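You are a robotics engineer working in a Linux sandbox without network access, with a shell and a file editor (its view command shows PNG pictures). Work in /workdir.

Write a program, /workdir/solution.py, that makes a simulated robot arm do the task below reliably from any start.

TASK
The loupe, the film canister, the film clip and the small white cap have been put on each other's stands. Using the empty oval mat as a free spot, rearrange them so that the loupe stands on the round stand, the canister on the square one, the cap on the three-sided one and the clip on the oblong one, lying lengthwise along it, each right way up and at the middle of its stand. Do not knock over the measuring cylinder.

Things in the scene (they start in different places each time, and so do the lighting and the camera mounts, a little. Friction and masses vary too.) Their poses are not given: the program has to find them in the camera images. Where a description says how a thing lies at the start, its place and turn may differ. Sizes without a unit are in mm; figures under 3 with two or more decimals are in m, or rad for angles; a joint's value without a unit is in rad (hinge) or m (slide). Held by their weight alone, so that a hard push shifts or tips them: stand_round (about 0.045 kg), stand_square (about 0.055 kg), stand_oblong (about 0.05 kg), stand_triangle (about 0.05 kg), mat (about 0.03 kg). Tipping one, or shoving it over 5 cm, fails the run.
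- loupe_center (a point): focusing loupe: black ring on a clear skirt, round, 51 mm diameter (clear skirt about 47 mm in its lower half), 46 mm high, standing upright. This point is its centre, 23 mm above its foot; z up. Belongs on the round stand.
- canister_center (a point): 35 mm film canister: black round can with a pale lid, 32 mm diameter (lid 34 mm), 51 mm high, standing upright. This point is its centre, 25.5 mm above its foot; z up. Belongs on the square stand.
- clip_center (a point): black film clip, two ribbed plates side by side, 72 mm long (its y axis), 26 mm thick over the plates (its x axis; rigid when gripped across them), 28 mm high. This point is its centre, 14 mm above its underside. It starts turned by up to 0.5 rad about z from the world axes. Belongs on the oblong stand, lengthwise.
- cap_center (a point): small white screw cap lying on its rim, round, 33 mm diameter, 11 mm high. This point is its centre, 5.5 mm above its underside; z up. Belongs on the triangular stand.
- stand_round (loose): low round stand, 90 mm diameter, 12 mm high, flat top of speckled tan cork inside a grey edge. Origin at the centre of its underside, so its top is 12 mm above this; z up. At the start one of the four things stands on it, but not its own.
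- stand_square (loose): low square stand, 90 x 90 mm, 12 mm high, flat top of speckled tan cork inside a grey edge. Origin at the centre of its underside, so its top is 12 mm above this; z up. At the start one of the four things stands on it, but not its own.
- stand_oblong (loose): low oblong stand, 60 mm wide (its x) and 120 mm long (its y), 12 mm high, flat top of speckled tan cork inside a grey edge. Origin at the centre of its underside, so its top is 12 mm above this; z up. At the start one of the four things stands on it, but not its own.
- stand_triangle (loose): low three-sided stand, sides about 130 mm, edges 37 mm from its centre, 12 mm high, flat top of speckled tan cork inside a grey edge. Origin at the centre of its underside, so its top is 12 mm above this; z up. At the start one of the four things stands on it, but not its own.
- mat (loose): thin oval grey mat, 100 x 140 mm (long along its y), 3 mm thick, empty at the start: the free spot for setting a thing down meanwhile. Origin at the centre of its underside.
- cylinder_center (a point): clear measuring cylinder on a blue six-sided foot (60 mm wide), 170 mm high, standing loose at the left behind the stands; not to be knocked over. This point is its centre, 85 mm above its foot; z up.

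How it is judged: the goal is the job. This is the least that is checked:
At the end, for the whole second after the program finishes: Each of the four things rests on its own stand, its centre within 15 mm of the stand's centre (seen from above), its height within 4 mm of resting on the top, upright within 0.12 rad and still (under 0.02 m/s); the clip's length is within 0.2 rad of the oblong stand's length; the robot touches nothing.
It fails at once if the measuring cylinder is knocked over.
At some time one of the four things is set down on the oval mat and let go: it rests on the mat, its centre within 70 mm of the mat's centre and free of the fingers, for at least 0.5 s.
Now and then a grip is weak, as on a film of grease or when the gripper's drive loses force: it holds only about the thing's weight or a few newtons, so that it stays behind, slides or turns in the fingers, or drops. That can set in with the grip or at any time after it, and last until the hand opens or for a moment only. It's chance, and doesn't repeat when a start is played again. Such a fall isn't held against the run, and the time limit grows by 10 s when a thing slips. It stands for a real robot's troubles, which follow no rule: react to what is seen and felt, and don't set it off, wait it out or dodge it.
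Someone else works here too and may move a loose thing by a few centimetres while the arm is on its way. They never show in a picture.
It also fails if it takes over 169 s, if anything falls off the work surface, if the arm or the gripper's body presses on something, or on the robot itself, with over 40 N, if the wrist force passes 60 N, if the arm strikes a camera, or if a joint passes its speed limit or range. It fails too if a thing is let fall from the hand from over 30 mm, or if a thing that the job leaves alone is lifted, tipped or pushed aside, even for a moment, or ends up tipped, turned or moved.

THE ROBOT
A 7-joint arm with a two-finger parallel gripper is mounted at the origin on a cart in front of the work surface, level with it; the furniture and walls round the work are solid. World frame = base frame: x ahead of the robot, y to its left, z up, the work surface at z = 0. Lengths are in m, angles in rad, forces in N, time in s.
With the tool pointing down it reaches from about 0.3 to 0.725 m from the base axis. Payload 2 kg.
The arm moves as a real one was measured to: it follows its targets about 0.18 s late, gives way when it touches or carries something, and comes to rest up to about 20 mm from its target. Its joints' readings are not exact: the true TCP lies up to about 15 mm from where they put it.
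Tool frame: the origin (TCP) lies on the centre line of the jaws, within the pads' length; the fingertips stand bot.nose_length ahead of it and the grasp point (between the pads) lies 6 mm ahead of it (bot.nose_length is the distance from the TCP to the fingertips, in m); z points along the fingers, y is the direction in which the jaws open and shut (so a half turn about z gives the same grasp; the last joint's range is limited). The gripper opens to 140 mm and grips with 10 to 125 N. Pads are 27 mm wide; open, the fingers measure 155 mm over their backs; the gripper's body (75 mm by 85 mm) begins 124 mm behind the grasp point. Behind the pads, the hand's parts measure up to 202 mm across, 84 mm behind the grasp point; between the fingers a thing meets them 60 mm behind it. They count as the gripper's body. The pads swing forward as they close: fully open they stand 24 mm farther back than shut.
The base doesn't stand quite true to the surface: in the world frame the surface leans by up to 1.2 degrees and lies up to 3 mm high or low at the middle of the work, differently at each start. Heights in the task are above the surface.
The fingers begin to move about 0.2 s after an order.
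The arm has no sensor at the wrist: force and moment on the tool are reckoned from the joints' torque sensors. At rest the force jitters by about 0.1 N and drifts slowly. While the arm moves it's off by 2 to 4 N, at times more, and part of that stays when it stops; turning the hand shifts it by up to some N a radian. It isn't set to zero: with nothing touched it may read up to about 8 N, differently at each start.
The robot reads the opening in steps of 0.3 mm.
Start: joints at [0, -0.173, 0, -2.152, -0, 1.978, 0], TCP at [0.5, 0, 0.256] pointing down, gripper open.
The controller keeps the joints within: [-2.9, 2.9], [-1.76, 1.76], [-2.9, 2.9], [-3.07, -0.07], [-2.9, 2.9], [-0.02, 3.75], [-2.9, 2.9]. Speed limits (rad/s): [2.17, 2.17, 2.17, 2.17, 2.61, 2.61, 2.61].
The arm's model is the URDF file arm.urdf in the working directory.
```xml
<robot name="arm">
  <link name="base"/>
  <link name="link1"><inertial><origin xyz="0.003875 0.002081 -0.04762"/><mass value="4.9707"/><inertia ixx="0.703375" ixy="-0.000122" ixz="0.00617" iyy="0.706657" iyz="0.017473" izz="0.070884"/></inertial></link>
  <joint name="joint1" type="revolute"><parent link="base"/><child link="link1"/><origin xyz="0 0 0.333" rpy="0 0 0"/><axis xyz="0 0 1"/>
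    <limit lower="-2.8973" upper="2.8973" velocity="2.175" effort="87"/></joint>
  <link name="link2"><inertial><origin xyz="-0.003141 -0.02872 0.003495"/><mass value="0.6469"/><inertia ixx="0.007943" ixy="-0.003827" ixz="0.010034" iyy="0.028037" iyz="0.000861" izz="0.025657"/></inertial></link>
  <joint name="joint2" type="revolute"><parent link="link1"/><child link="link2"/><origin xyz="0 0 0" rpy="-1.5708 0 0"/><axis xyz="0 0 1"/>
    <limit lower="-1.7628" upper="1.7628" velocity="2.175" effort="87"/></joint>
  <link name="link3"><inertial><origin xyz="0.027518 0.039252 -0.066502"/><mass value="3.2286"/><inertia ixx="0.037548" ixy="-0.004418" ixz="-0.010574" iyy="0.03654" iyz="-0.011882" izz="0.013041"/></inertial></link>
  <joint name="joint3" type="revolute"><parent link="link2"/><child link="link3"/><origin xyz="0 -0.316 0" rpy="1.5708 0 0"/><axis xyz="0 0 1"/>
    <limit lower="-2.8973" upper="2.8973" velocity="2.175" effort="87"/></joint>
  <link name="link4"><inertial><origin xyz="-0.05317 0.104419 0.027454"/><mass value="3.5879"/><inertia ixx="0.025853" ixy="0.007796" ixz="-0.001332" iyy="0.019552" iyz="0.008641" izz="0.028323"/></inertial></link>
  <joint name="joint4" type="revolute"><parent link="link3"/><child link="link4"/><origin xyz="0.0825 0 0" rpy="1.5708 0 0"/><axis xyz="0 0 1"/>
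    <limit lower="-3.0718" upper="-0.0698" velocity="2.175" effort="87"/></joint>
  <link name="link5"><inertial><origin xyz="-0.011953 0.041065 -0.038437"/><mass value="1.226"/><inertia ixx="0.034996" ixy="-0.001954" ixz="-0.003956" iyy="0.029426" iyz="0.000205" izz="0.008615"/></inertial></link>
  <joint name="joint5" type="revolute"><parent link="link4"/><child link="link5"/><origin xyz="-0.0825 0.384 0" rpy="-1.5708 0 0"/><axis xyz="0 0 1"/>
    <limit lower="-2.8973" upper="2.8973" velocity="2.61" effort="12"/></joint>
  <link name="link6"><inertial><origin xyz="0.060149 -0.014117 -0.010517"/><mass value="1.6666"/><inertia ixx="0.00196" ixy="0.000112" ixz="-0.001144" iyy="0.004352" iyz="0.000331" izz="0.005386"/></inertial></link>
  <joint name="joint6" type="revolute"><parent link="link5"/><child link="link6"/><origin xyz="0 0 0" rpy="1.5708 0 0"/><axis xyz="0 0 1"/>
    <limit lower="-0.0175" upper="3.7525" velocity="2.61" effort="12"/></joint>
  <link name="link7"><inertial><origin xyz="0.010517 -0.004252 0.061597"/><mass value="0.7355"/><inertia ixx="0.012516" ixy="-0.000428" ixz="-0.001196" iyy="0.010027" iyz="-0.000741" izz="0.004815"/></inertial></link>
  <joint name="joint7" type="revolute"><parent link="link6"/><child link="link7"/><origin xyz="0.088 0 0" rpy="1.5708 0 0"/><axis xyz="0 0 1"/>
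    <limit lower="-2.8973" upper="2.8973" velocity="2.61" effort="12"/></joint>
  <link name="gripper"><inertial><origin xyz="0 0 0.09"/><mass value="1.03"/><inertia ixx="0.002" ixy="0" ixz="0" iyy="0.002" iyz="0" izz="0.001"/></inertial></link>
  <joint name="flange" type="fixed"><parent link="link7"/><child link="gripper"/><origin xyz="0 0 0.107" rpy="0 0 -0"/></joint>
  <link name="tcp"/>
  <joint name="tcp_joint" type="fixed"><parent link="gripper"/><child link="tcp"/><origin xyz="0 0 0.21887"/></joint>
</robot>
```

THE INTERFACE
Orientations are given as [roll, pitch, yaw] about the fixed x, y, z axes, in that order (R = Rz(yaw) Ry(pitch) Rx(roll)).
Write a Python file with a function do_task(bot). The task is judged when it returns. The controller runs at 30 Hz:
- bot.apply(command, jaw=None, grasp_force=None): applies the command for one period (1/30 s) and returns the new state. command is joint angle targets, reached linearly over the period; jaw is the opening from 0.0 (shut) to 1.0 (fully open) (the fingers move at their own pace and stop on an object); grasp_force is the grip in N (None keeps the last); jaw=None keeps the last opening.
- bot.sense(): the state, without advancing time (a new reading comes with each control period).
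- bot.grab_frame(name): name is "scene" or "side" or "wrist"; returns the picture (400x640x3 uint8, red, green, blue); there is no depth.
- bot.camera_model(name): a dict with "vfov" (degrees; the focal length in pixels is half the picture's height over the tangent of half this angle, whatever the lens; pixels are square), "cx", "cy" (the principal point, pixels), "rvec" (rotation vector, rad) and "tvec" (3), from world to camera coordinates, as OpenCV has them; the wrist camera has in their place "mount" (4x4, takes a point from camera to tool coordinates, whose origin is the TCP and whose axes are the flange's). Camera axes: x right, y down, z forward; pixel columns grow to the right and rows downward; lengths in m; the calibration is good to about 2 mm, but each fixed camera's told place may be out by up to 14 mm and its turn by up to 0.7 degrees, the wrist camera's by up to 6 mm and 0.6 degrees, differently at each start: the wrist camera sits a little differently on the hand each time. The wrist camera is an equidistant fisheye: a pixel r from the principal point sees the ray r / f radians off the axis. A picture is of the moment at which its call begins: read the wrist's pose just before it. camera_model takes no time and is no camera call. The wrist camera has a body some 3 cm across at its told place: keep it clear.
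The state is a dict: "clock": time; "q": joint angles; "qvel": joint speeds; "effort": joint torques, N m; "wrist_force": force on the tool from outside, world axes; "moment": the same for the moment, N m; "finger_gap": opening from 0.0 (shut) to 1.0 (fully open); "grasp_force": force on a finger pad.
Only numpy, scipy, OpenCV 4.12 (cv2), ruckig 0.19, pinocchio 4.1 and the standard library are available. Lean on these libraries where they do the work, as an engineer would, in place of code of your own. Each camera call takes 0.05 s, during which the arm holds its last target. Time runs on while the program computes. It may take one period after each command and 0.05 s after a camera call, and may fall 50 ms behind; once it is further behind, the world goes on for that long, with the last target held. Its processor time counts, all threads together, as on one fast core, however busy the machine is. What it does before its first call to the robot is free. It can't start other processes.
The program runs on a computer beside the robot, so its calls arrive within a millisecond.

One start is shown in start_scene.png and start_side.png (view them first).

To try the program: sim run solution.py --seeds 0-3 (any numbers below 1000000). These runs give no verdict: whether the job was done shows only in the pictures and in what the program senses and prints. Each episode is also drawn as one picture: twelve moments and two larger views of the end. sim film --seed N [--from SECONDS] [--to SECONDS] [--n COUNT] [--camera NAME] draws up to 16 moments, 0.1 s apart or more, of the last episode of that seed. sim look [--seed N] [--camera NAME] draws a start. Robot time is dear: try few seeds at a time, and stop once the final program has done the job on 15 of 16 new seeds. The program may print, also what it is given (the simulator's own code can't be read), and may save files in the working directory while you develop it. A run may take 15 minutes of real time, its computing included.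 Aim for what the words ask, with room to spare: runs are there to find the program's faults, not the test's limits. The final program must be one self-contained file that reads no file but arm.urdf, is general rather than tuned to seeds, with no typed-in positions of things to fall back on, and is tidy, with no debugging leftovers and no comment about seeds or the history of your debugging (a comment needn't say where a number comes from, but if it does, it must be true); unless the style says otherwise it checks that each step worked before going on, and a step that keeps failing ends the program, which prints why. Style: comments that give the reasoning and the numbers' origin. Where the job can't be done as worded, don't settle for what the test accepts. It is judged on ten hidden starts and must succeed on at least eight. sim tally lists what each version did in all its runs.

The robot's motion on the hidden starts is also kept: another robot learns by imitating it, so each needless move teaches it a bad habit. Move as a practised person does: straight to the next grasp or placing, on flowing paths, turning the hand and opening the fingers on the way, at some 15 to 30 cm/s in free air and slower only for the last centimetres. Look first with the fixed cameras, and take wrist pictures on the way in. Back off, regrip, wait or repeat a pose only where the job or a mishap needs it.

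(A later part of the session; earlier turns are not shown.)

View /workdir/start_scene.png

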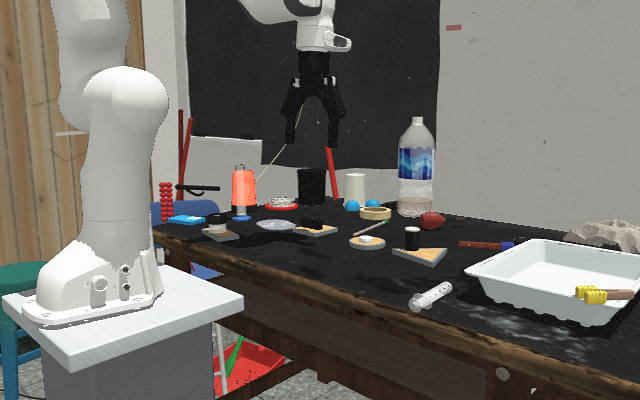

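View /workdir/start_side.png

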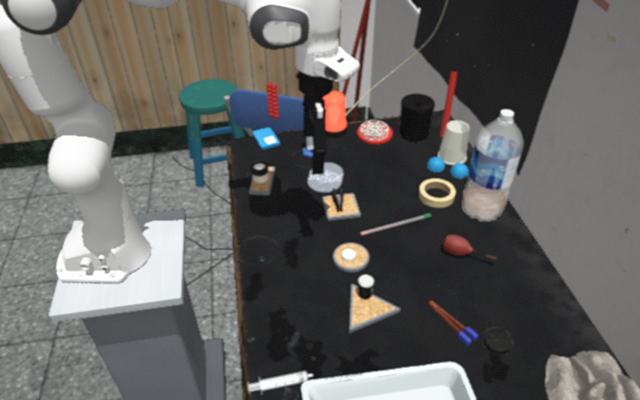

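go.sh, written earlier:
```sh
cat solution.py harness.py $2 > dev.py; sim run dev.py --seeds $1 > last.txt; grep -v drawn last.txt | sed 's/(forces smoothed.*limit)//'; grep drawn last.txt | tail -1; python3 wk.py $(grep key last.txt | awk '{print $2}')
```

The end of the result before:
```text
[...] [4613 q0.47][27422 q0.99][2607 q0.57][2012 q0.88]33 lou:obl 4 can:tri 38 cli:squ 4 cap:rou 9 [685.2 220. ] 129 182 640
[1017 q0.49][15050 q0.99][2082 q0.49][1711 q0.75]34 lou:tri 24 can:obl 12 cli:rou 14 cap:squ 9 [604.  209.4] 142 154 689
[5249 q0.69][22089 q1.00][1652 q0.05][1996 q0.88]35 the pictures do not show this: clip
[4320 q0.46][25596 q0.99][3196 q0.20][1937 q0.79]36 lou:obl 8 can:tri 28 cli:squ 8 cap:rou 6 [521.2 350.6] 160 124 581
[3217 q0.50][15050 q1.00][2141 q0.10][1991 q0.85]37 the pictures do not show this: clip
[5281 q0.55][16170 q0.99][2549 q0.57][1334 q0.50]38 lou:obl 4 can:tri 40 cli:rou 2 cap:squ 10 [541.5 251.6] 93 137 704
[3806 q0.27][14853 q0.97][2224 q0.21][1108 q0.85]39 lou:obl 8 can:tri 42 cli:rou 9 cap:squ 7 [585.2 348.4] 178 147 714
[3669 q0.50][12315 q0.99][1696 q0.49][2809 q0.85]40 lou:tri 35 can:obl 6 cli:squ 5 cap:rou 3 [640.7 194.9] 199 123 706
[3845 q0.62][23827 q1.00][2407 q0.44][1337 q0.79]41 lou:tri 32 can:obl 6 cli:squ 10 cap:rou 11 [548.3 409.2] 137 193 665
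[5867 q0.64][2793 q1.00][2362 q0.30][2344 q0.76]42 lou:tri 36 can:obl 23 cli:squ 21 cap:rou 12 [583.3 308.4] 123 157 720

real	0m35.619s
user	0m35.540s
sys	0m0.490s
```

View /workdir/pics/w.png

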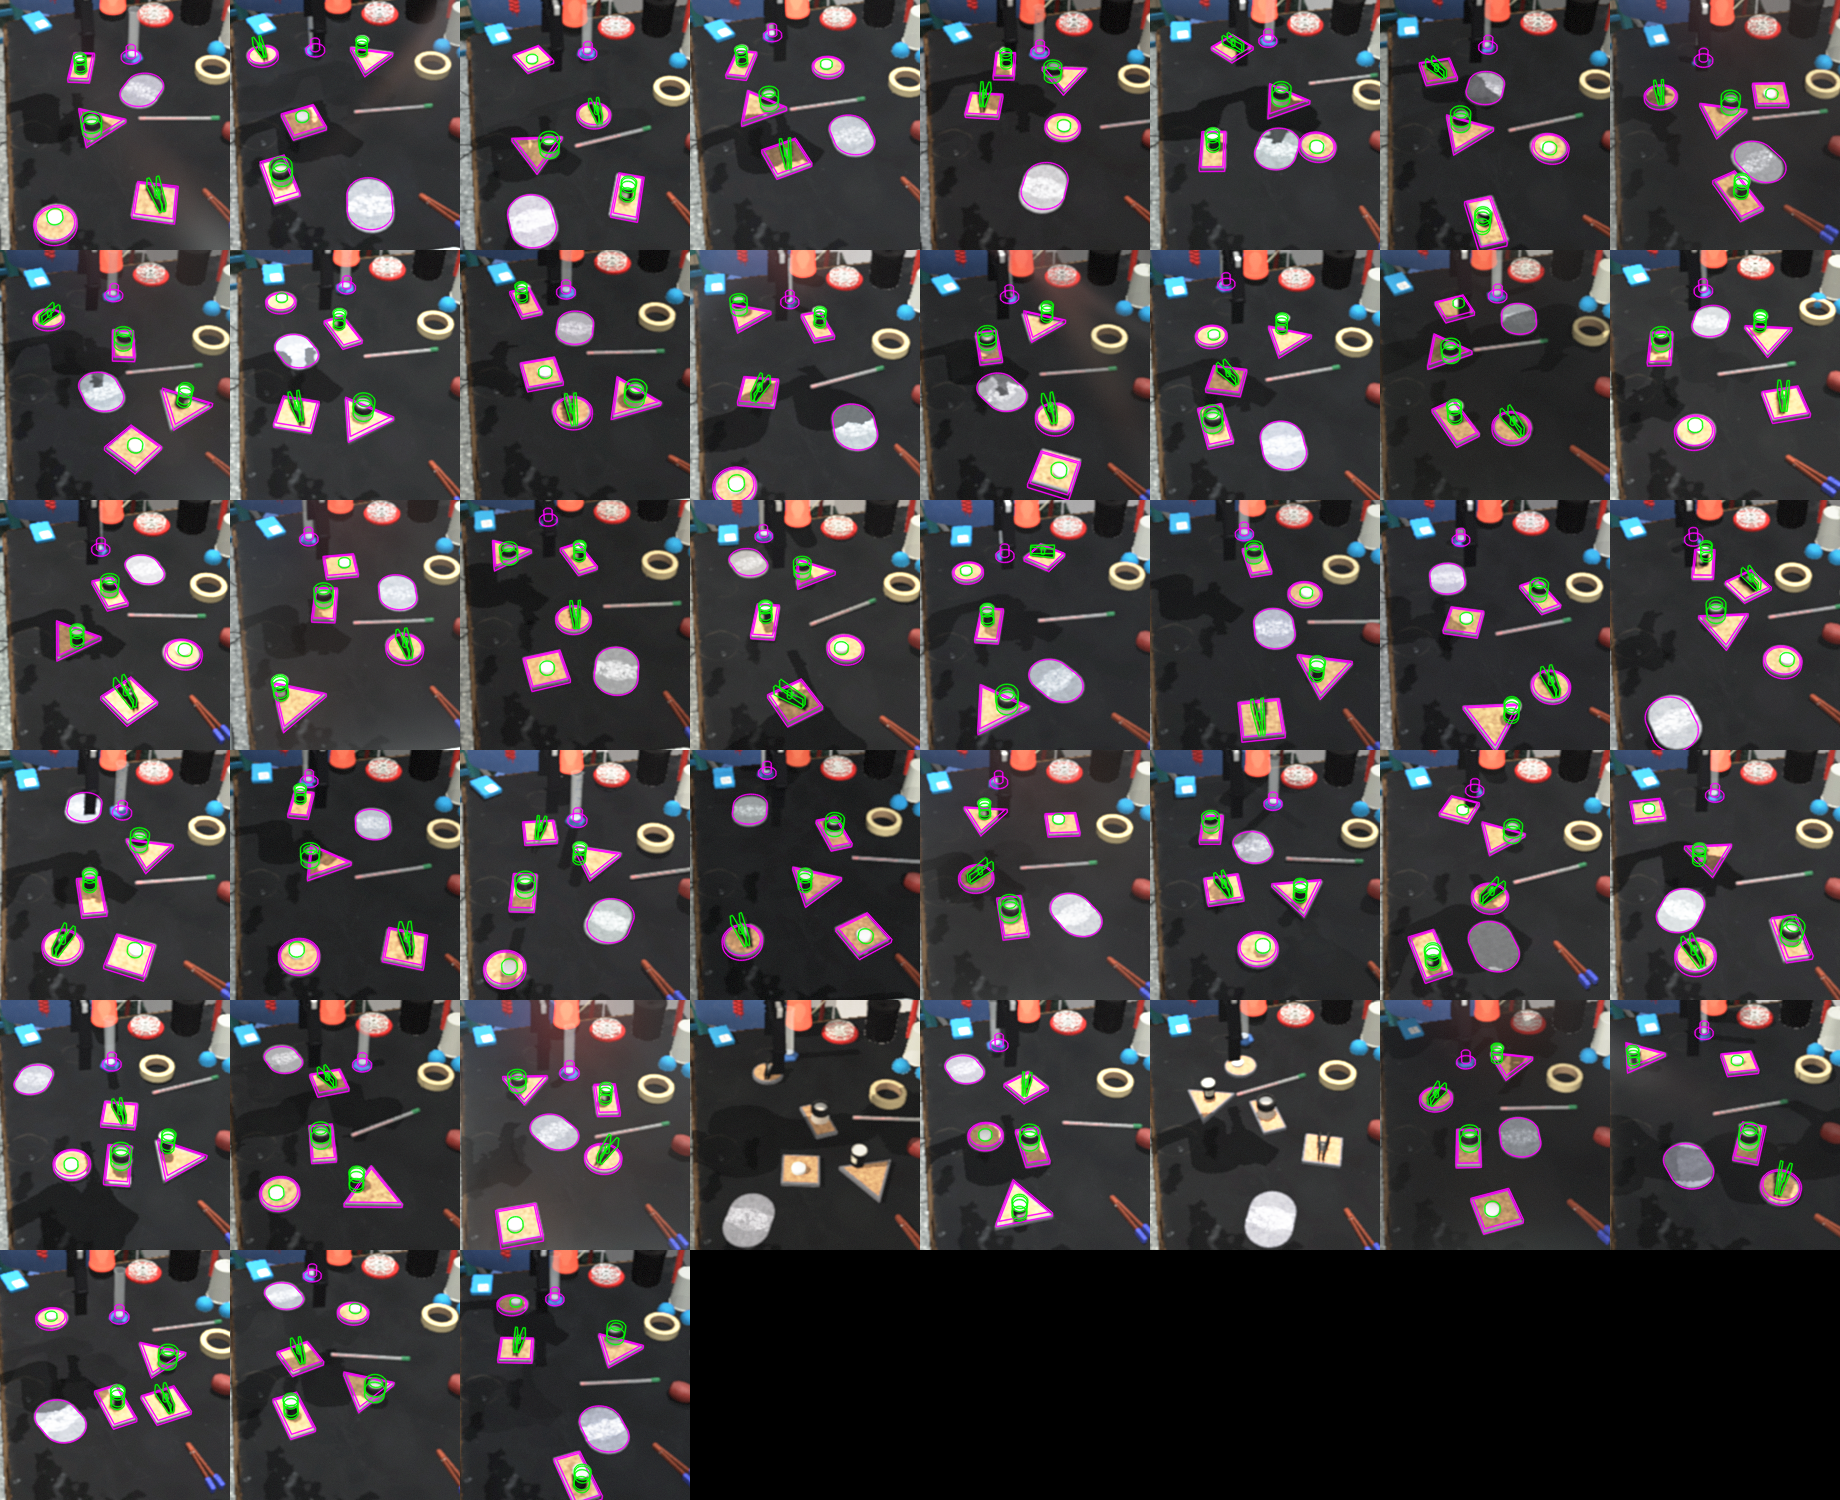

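```bash
cd /workdir; python3 - <<'E'
from ed import *
with Ed() as e:
    e.r('''            if best.quality < 0.1:
                raise Failure(f"the pictures do not show this: {name}")
            if name in SUPPORTS:
''','''            if name in SUPPORTS:
                if best.quality < 0.1:
                    raise Failure(f"the pictures do not show this support: {name}")
''')
    e.r("match(view, thing, 0.04, all_turns","match(view, thing, 0.045, all_turns")
    e.r("int(0.009 / step)","int(0.012 / step)")
    e.r('''        found = []
        for lying''','''        table = np.zeros_like(view.open)  # the pale floor and clutter round it would mislead
        border = dot_line(prism(rect(0.235, 0.42)[[0, 1, 2, 3, 0]] + [0.545, 0], 0.02), 0.04)[0]
        view.open &= cv2.fillPoly(table, [np.int32(view.project(border))], 255)
        found = []
        for lying''')
    e.span("    def find(","    def review",'''    def find(self, name):
        """Look for a lost thing from above. Failing that, the side camera tells where to look
        next."""
        scene = self.scene
        self.hover(name)
        self.last_placed, around = name, scene.things[name].foot
        found = scene.search(scene.wrist_view(), name, around, 0.13)
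        self.misses[name] = 0 if found.credible else LOST
        if not found.credible:
            found = scene.search(scene.side_view(), name, around, 0.3)
        if not found.credible:
            raise Failure(f"the {name} is nowhere to be seen")
        scene.things[name] = found.body

''')
    e.r('''little for pale on pale
''','''little for pale on pale

    @property
    def credible(self):
        return self.quality > LIKELY[self.body.name] and self.score > TELLING / 4
''')
E
timeout 900 python3 q.py 40504 87231 38096 21819 70320 22787 
cat > drop.py <<'E'
_ap=Spy.apply; D={'done':set(),'n':0}
def ap(s,c,j=None,f=None):
    J=G.get('job')
    if J and J.grip:
        D.setdefault(id(J.grip),(J.arm.pose.copy(),J.grip))
        if J.grip.name not in D['done'] and distance(J.arm.pose,D[id(J.grip)][0])>.045:
            D['done'].add(J.grip.name);D['n']=8;D['j']=(J.grip.gap+.008)/.14;print('forced drop',J.grip.name,J.arm.pose[2]*1e3)
    if D['n']:D['n']-=1;j=D['j']
    return _ap(s,c,j,f)
Spy.apply=ap
hook(Scene,'search',lambda s,r,v,*a:print('search',v.fisheye,r.body.name,r.body.lying,r.body.foot*1e3,r.quality,r.score*1e6))
E
sh go.sh 20-22 drop.py
```

```text
canister+ 78 [42.  54.4 80.  87.  95. ] [(0.42, '40504', 26.15), (0.44, '40504', 7.45), (0.45, '40504', 18.92)]
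canister- 48 [-77.  -55.6  -8.   80.6 116. ] [(1.16, '70320', 6.33), (0.89, '70320', 5.29), (0.83, '22787', 28.12)]
cap+ 54 [72.  77.3 85.5 93.  95. ] [(0.72, '21819', 3.6), (0.72, '21819', 36.8), (0.74, '21819', 35.77)]
cap- 59 [-76.  -62.4  60.  132.  162. ] [(1.62, '70320', 5.83), (1.6, '70320', 5.83), (1.52, '70320', 6.33)]
clip+ 57 [41.  62.4 72.  82.  86. ] [(0.41, '21819', 1.87), (0.45, '21819', 0.87), (0.47, '21819', 1.37)]
clip- 71 [-1.  8. 15. 26. 44.] [(0.44, '22787', 7.85), (0.35, '38096', 30.24), (0.35, '22787', 25.62)]
loupe+ 74 [ 54.   69.   80.   89.7 102. ] [(0.54, '40504', 22.65), (0.58, '40504', 22.15), (0.6, '21819', 21.87)]
loupe- 35 [-62.  -49.6 -46.   58.6  62. ] [(0.62, '22787', 29.12), (0.6, '22787', 28.12), (0.6, '22787', 27.62)]
seed 20: ran (13.18 s, 0.8 s of it while the program computed)
  peaks : {'wrist_N': 2.76, 'joint_speed': 0.56}
  printed:
    key 37436
    4.52 !! forced drop clip 50.00
    5.47 !! the clip slipped from the fingers
    6.60 !! search True clip False [ 601.9 -134.1    3. ] 0.52 748.19
    9.82 !! forced drop canister 73.00
    10.88 !! the canister slipped from the fingers
    11.83 !! search True canister True [ 552.2 -145.7    3. ] 0.63 459.45
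    11.88 !! gave up: the next place is out of the arm's reach
    11.88 !! END loupe 174.7 cap 186.3 clip 186.6 canister 123.3 yaw -0.30 dict_values([0, 3, 2, 0])
seed 21: ran (27.22 s, 0.85 s of it while the program computed)
  peaks : {'wrist_N': 9.0, 'joint_speed': 0.46}
  printed:
    key 13361
    3.98 !! forced drop loupe 68.00
    5.17 !! the loupe slipped from the fingers
    6.44 !! search True loupe False [529.5  46.7   0. ] 0.71 1292.22
    9.76 !! forced drop cap 63.76
    10.79 !! the cap slipped from the fingers
    11.93 !! search True cap False [512.7 103.5  12. ] 0.99 1026.61
    20.18 !! forced drop canister 73.00
    21.27 !! the canister slipped from the fingers
    22.29 !! search True canister False [671. 252.   0.] 0.59 712.37
    24.61 !! the canister is not where it was
    25.77 !! search True canister False [752.1 372.7   0. ] 0.66 984.98
    25.92 !! gave up: the next place is out of the arm's reach
    25.92 !! END clip 685.4 loupe 390.9 cap 0.7 canister 280.5 yaw -0.82 dict_values([2, 5, 0, 3])
seed 22: ran (40.22 s, 0.58 s of it while the program computed)
  peaks : {'wrist_N': 7.71, 'joint_speed': 0.82}
  printed:
    key 42571
    4.10 !! forced drop loupe 68.00
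    5.10 !! the loupe slipped from the fingers
    6.27 !! search True loupe False [577.  -10.2   0. ] 0.69 532.67
    9.50 !! forced drop clip 68.21
    10.78 !! the clip slipped from the fingers
    12.08 !! search True clip True [607.  -68.3   0. ] 0.63 301.77
    22.97 !! the fingers shut to 0 mm, which is not the clip
    25.98 !! search True clip True [609.3 -78.9   0. ] 0.42 215.27
    29.38 !! the fingers shut to 0 mm, which is not the clip
    32.40 !! search True clip True [608.3 -81.7   0. ] 0.41 212.62
    35.90 !! the fingers shut to 0 mm, which is not the clip
    38.92 !! search True clip True [611.1 -73.6   0. ] 0.39 208.72
    38.92 !! gave up: the clip is not on its stand after 8 tries
    38.92 !! END canister 378.9 cap 399.0 clip 47.1 loupe 1.9 yaw -0.01 dict_values([3, 0, 9, 0])
3 run
seed 22 drawn, picture: /workdir/pics/film_72_22.png
37436 clip 3.77 5.47 weak 4.92-5.47 min 0.0 med 0.0
37436 canister 8.95 10.88 weak 10.17-10.85 min 0.0 med 0.0
37436 contacts ['None', 'None']
   jump 6.05 clip [ 9.3 59.6  0. ]
13361 loupe 3.11 5.17 weak 4.33-5.14 min 0.0 med 0.0
13361 cap 8.86 10.79 weak 10.11-10.76 min 0.0 med 0.0
13361 canister 19.31 21.27 weak 20.52-21.24 min 0.0 med 0.0
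13361 contacts ['None', 'None', '-0.19', 'None']
   jump 11.62 cap [ 49.1 -15.3   0. ]
   jump 22.38 canister [96.5 62.9  0. ]
   jump 22.88 canister [-12.    7.4   0. ]
   jump 23.38 canister [24.3 14.7  0. ]
42571 loupe 3.23 5.1 weak 4.45-5.07 min 0.0 med 0.0
42571 clip 8.75 10.78 weak 9.90-10.75 min 0.0 med 0.0
42571 contacts ['None', 'None', '1.71']
   jump 6.35 loupe [ 30.7 -67.1  -3. ]
   jump 12.17 clip [ -8.2 -91.5   0. ]
```

```bash
cd /workdir; cat > mq.py <<'E'
from an import *
o=[]
for a in sys.argv[1:]:
    k,ts=a.split(':');L=load(k)
    for t in ts.split(','):
        f=min([f for f in L['f'] if f['q'] is not None],key=lambda f:abs(f['t']-float(t)));o.append(np.vstack([show(f),cv2.convertScaleAbs(f['im'][60:360,130:530],alpha=1.6)]))
o+=[o[0]*0]*(-len(o)%4);cv2.imwrite('pics/w.png',np.vstack([np.hstack(o[i:i+4]) for i in range(0,len(o),4)])[...,::-1])
E
python3 mq.py 37436:10.2,11.83 13361:21.6,22.29 42571:11.2,12.17,22.2,26.1; python3 an.py 37436 t 9.9 10.9 2
```

View /workdir/pics/w.png

```text
9.95 [ 489.8 -169.2   73.    65.1] [-10.1 -12.9   0.5] F1.0 j41 g32.5 29.3
10.07 [ 509.6 -144.7   73.    65.1] [ -9.9 -13.3  -0.3] F0.6 j41 g39.8 0.0
10.13 [ 520.9 -130.7   73.    65.1] [ -9.5 -13.4  -0.4] F0.4 j41 g40.4 0.0
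10.20 [ 532.4 -116.6   73.    65.1] [ -9.7 -13.9  -0.4] F-0.8 j0 g40.4 0.0
10.32 [552.1 -92.1  73.   65.1] [ -9.5 -14.2   0.1] F-0.2 j0 g40.4 0.0
10.38 [563.  -78.7  73.   65.1] [ -9.  -13.5   0.4] F1.3 j0 g30.5 0.0
10.45 [573.  -66.3  72.9  65.1] [ -8.6 -12.5   0.6] F0.2 j0 g14.1 0.0
10.52 [581.6 -55.6  72.8  65.1] [ -7.5 -10.9   0.7] F-0.7 j0 g0.6 0.0
10.58 [588.6 -46.9  72.8  65.1] [-6.1 -8.9  0.6] F-0.5 j0 g0.0 0.0
10.65 [594.  -40.3  72.8  65.1] [-4.6 -6.6  0.5] F0.2 j0 g0.0 0.0
10.72 [597.6 -35.8  72.8  65.1] [-3.1 -4.2  0.5] F0.5 j0 g0.0 0.0
10.78 [599.7 -33.2  72.8  65.1] [-1.7 -2.2  0.4] F0.6 j0 g0.0 0.0
10.85 [600.6 -32.1  72.8  65.1] [-0.7 -1.   0.3] F0.7 j0 g0.0 0.0
```

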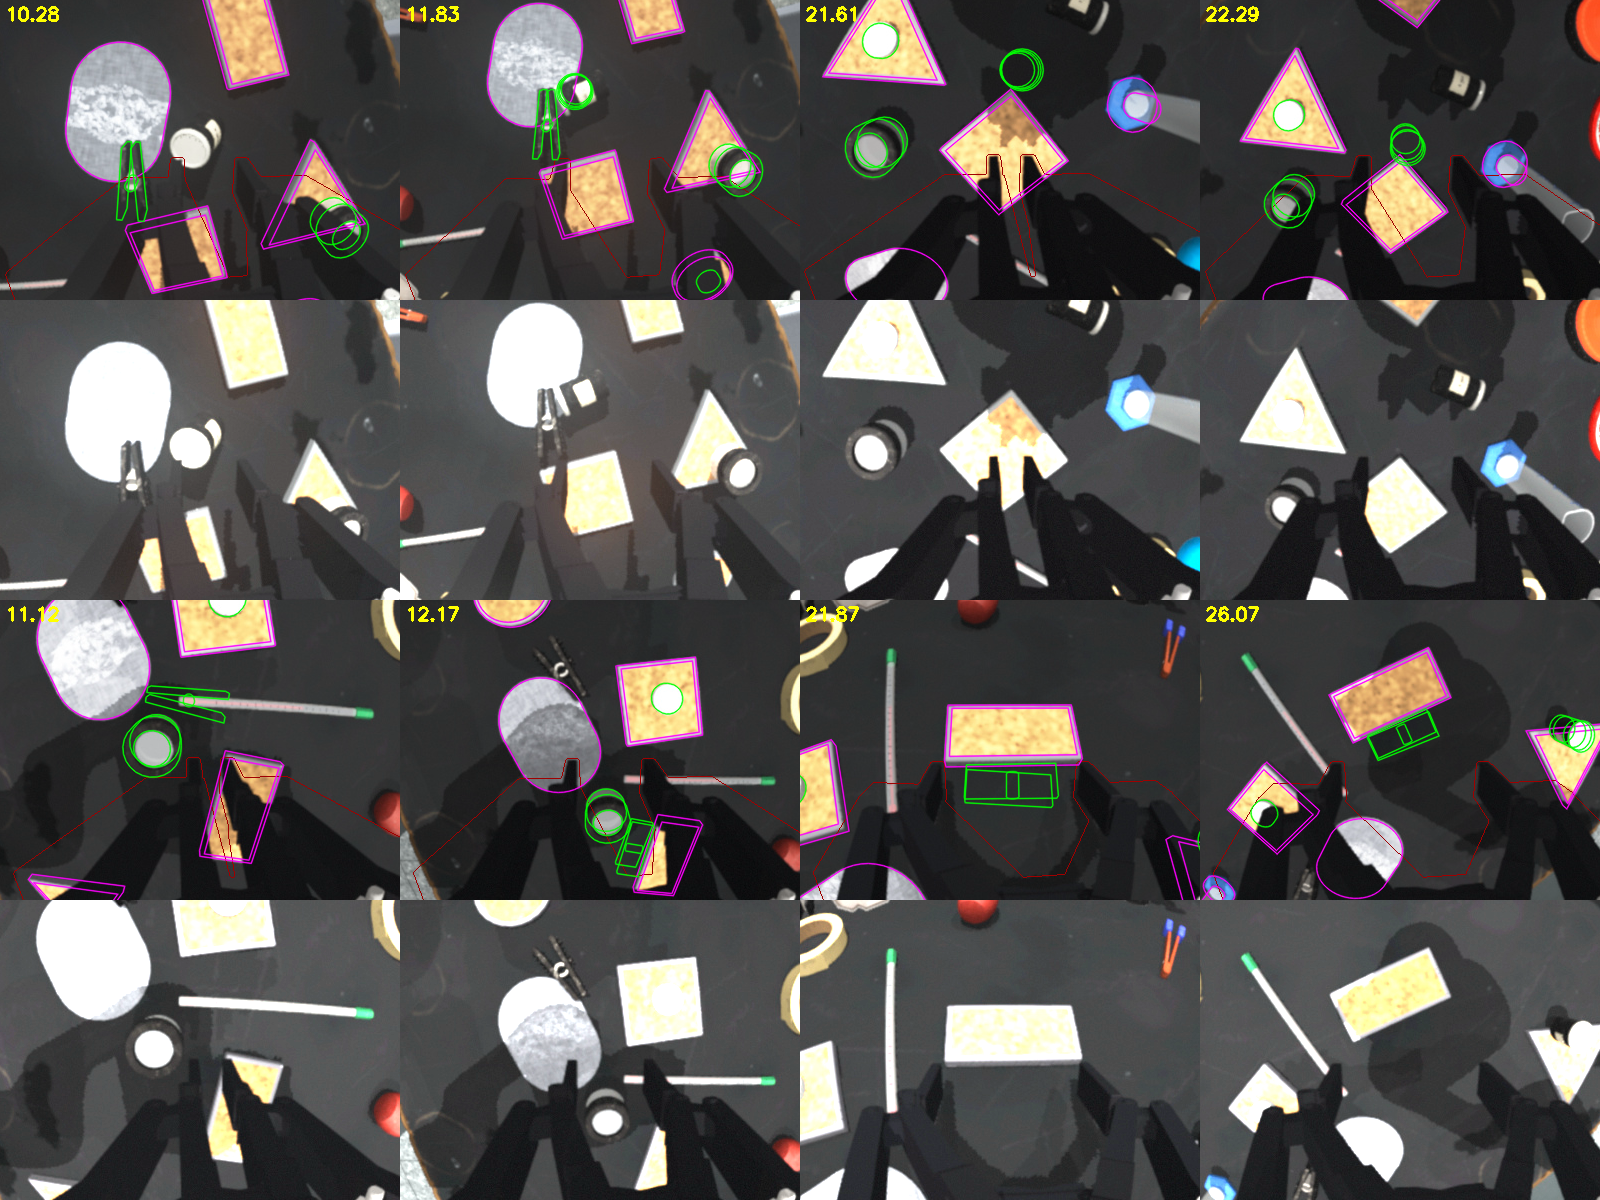

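```bash
cd /workdir; python3 - <<'E'
from ed import *
with Ed() as e:
    e.r("    edges = EDGE_WORTH * edge_field(rgb, step)\n","""    rims = cv2.morphologyEx(background[..., DARK], cv2.MORPH_GRADIENT, np.ones((5, 5), np.uint8))
    edges = EDGE_WORTH * edge_field(rgb, step) * (1 - rims)  # a support's own edge proves nothing
""")
    e.r("+ EDGE_WORTH * border\n","+ EDGE_WORTH * border\n")
    e.r("    border = (dark_border + pale_border * (1 - 0.7 * background[window][..., PALE])) * step\n","    border = dark_border + pale_border * (1 - 0.7 * background[window][..., PALE])\n    border *= (1 - rims[window]) * step\n")
    e.span('    shapes["canister"] =','    shapes["cap"]','''    # The canister's label goes only part of the way round, so there is a look for either side.
    for name, band in ("canister", DARK), ("canister, label up", PALE):
        shapes[name] = Shape([(prism(ngon(0.016), 0, 0.013), DARK, 1),
                              (prism(ngon(0.016), 0.013, 0.033), band, 0.6),
                              (prism(ngon(0.016), 0.033, 0.045), DARK, 1),
                              (prism(ngon(0.017), 0.045, 0.051), PALE, 1)], 0.051, 0.033)
''')
    e.r("along its yaw\n","along its yaw\n    look: str = \"\"       # the shape to draw, if not its name's\n")
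    e.r("        return SHAPES[self.name]\n","        return SHAPES[self.look or self.name]\n")
    e.span("    def search(","\n\n# ------",'''    def block_clutter(self, view):
        """Leave open only the work area, less whatever else stood pale in it at the start."""
        side, supports, things = self.opening_scene
        patch = Patch(side, np.array([0.3, -0.42]), np.array([120, 210]), 0.004, 0.004)
        ours = patch.draw([(body.corners(), DARK, 1) for body in supports + things])[..., DARK]
        bare = colours(patch.sample()[0], patch.step)[..., DARK]
        free = np.uint8(bare + cv2.dilate(ours, None, iterations=2) > 0.5)
        free = cv2.erode(free, None, iterations=3, borderValue=0)  # 12 mm for the camera's error
        shift = np.median([self.support(s.name).foot - s.foot for s in supports], 0)
        borders = [view.project(prism(patch.corner + patch.step * cells[:, 0], patch.z) + shift)
                   for cells in cv2.findContours(free, cv2.RETR_LIST, cv2.CHAIN_APPROX_NONE)[0]]
        view.open &= cv2.fillPoly(np.zeros_like(view.open), list(map(np.int32, borders)), 255)

    def search(self, view, name, around, radius):
        """The best likeness of a lost thing in a wide area, upright or on its side."""
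        self.block_clutter(view)
        guesses = [Body(name, np.r_[around[:2], 0.006])]
        if name != "cap":
            guesses.append(replace(guesses[0], lying=True))
        if name == "canister":
            guesses.append(replace(guesses[1], look="canister, label up"))
        found = []
        for guess in guesses:
            rough = self.locate(view, guess, radius, all_turns(guess), 0.002).body
            found.append(self.locate(view, rough, 0.015, all_turns(rough, 0.15)))
        return max(found, key=lambda m: m.score * abs(m.quality))
''')
    e.r('''
        for name, pair in found.items():
            pair[0].body.foot += self.side_shift
''','''        self.opening_scene = side, *([found[name][0].body for name in names]
                                     for names in (SUPPORTS, HOME))

        for name, pair in found.items():
            pair[0].body = replace(pair[0].body, foot=pair[0].body.foot + self.side_shift)
''')
    e.r("        self.cylinder = None\n","        self.cylinder = None\n        self.opening_scene = None  # the first side view, with its supports and its things\n")
    e.r('''            last_held = self.load()
            weak = arm.state["grasp_force"] < WEAK_GRIP
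            return lost() or weak and distance(arm.pose, source) < min(0.03, distance(arm.pose, first.foot))
''','''            force = arm.state["grasp_force"]
            if force > 0.1:
                last_held = self.load()
            near = distance(arm.pose, source) < min(0.03, distance(arm.pose, first.foot))
            return lost() or near and force < WEAK_GRIP
''')
    e.r('''lost)
            last_held = self.load()
''','''lost)
        if not lost():
            last_held = self.load()
''')
    e.r('''    def follow(self, view, name):
''','''    def follow(self, view, name):
        if self.misses[name] >= LOST:  # it may have tipped over, which only a search tells
            return
''')
    e.r("        scene.things[name] = found.body\n\n    def review","        scene.things[name] = found.body\n        self.unseen.discard(name)\n\n    def review")
    e.span("        if first.lying:  # leaning","        elif name",'''        if first.lying:  # lean towards its top now, and a quarter turn back to stand it up
            ways = [(first.yaw, np.pi / 4), (first.yaw + np.pi, -np.pi / 4),
                    (first.yaw + np.pi, -np.pi / 7)]
''')
    e.span("        twist = wrap(thing.yaw","        del scene.things",'''        upright = arm.pose[4] - thing.lying * np.copysign(np.pi / 2, arm.pose[4])
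        overhang = 0.03 if thing.lying else GRIP_HEIGHT[name]
        self.grip = Grip(name, offset, wrap(thing.yaw - arm.pose[3]), arm.gap, upright, overhang)
''')
    e.r('''            if error > 0.003 or room.min() < 0.2:
''','''            # A leaning hand swings the wrist, 0.35 m behind it, towards the base or the clutter.
            astray = abs(pose[4]) > 0.1 and not in_work_area(pose[:3] - 0.35 * orientation(pose)[:, 2])
            if error > 0.003 or room.min() < 0.2 or astray and pose is poses[-1]:
''')
    e.r("self.reachable(poses):","self.reachable(list(poses)):")
E
sed -i 's/b.yaw,b.lying)/b.yaw,b.lying,b.look)/' harness.py; sh go.sh 20-23 drop.py | grep -v -E "weak|contacts"
```

```text
seed 20: ran (46.48 s, 1.0 s of it while the program computed)
  peaks : {'wrist_N': 8.68, 'joint_speed': 0.57}
  printed:
    key 37436
    4.31 !! forced drop clip 50.00
    5.26 !! the clip slipped from the fingers
    7.03 !! search True clip False [ 594.8 -131.     3. ] 0.51 539.40
    10.42 !! forced drop canister 73.00
    11.48 !! the canister slipped from the fingers
    13.03 !! search True canister False [ 502.6 -149.2    0. ] 0.89 1442.74
    25.92 !! forced drop loupe 68.00
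    26.98 !! the loupe slipped from the fingers
    28.58 !! search True loupe False [ 544.7 -147.3    0. ] 0.45 870.85
    31.72 !! forced drop cap 41.76
    32.67 !! the cap slipped from the fingers
    34.33 !! search True cap False [472.6  67.4   0. ] 0.99 1173.94
    45.02 !! the loupe needs another look
    45.13 !! search True loupe False [512.6 161.7  12. ] 0.45 1479.03
    45.18 !! done: each thing was seen at the middle of its own stand
    45.18 !! END canister 2.3 clip 0.9 cap 1.9 loupe 4.6 yaw -0.01 dict_values([4, 3, 3, 3])
seed 21: ran (79.02 s, 1.15 s of it while the program computed)
  peaks : {'wrist_N': 10.17, 'joint_speed': 0.8}
  printed:
    key 13361
    3.78 !! the loupe slipped from the fingers
    4.78 !! search True loupe False [453.7 113.9  12. ] 0.91 3069.32
    7.42 !! forced drop loupe 68.00
    8.62 !! the loupe slipped from the fingers
    10.36 !! search True loupe False [547.5   9.5   0. ] 0.43 224.67
    13.31 !! the cap slipped from the fingers
    14.32 !! search True cap False [605.  108.3  12. ] 0.91 1100.19
    16.88 !! forced drop cap 41.91
    17.66 !! the cap slipped from the fingers
    19.18 !! search True cap False [502.3 110.4  12. ] 0.95 957.38
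    26.39 !! forced drop canister 73.00
    27.52 !! the canister slipped from the fingers
    29.12 !! search True canister True [562.4 206.1   0. ] 0.63 111.97
    42.31 !! forced drop clip 50.00
    43.59 !! the clip slipped from the fingers
    45.63 !! search True clip False [ 447.7 -240.5    0. ] 0.39 303.37
    55.22 !! the fingers shut to 60 mm, which is not the loupe
    56.72 !! search True loupe False [538.2  -2.9   0. ] 0.55 1000.57
    77.72 !! gave up: a move does not come to an end
    77.72 !! END cap 0.7 canister 4.3 clip 3.7 loupe 12.2 yaw 0.00 dict_values([8, 3, 3, 5])
seed 22: ran (58.92 s, 1.58 s of it while the program computed)
  peaks : {'wrist_N': 9.25, 'joint_speed': 0.78}
  printed:
    key 42571
    4.18 !! forced drop loupe 68.00
    5.18 !! the loupe slipped from the fingers
    6.92 !! search True loupe False [578.2  -9.2   0. ] 0.73 1086.45
    10.56 !! forced drop clip 67.96
    11.84 !! the clip slipped from the fingers
    13.68 !! search True clip False [567.1 159.1   0. ] 0.31 199.00
    14.02 !! search False clip True [588.1  92.1   3. ] 0.59 367.72
    15.30 !! search True clip True [465.6  63.9   0. ] 0.78 151.00
    24.57 !! the fingers shut to 0 mm, which is not the clip
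    27.73 !! search True clip False [558.7 159.6   0. ] 0.45 246.71
    37.01 !! forced drop canister 73.00
    38.24 !! the canister slipped from the fingers
    39.92 !! search True canister False [ 494.7 -114.9    0. ] 0.94 1323.40
    43.50 !! forced drop cap 67.45
    44.78 !! the cap slipped from the fingers
    46.52 !! search True cap False [582.6   6.5   0. ] 1.03 1012.76
    57.62 !! done: each thing was seen at the middle of its own stand
    57.62 !! END loupe 1.2 clip 1.1 cap 0.9 canister 1.0 yaw -0.00 dict_values([3, 3, 6, 3])
seed 23: ran (46.21 s, 1.18 s of it while the program computed)
  peaks : {'wrist_N': 7.05, 'joint_speed': 0.52}
  printed:
    key 26987
    4.37 !! forced drop clip 50.00
    5.10 !! the clip slipped from the fingers
    6.69 !! search True clip False [476.8 109.5   3. ] 0.73 1044.38
    9.88 !! forced drop canister 73.00
    10.88 !! the canister slipped from the fingers
    12.57 !! search True canister False [563.2 114.8   0. ] 0.91 1361.10
    20.27 !! forced drop cap 77.04
    21.56 !! the cap slipped from the fingers
    23.07 !! search True cap False [549.6 -99.4   0. ] 1.00 1055.84
    31.94 !! forced drop loupe 68.00
    32.88 !! the loupe slipped from the fingers
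    34.45 !! search True loupe False [ 539.3 -140.6    0. ] 0.51 929.77
    36.22 !! the fingers shut to 62 mm, which is not the loupe
    37.71 !! search True loupe False [ 526.6 -133.3    0. ] 0.57 1033.07
    39.67 !! the fingers shut to 17 mm, which is not the loupe
    41.31 !! search True loupe False [ 521.3 -112.2    0. ] 0.60 1128.44
    43.27 !! the fingers shut to 17 mm, which is not the loupe
    44.91 !! search True loupe False [518. -92.   0.] 0.61 1137.65
    44.91 !! gave up: the loupe is not on its stand after 8 tries
    44.91 !! END clip 283.7 canister 0.2 cap 1.0 loupe 114.7 yaw 0.01 dict_values([9, 3, 2, 3])
4 run
seed 23 drawn, picture: /workdir/pics/film_76_23.png
   jump 7.12 clip [  1.2 -17.5   3. ]
   jump 13.12 canister [ 17.8  27.5 -12. ]
   jump 28.67 loupe [ 70.2 -93.7 -12. ]
   jump 10.44 loupe [ 45.9 -52.9   0. ]
   jump 19.26 cap [-24.   -3.4   0. ]
   jump 29.21 canister [ 61.9 -73.1 -12. ]
   jump 45.72 clip [-1.1 18.5  0. ]
   jump 7.01 loupe [-28.5  28.3   0. ]
   jump 14.1 clip [ 41. -89.   3.]
   jump 15.38 clip [-122.6  -28.5   -3. ]
   jump 27.81 clip [92.9 95.7  0. ]
   jump 40.0 canister [ 7.  37.5  0. ]
   jump 46.6 cap [-34.3 -35.7   0. ]
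   jump 6.78 clip [-12.4  11.2   0. ]
   jump 12.66 canister [-10.5 -21.4   0. ]
   jump 23.16 cap [24.4 23.6  0. ]
   jump 34.53 loupe [-37.1  19.5   0. ]
   jump 41.39 loupe [-3.8 20.   0. ]
```

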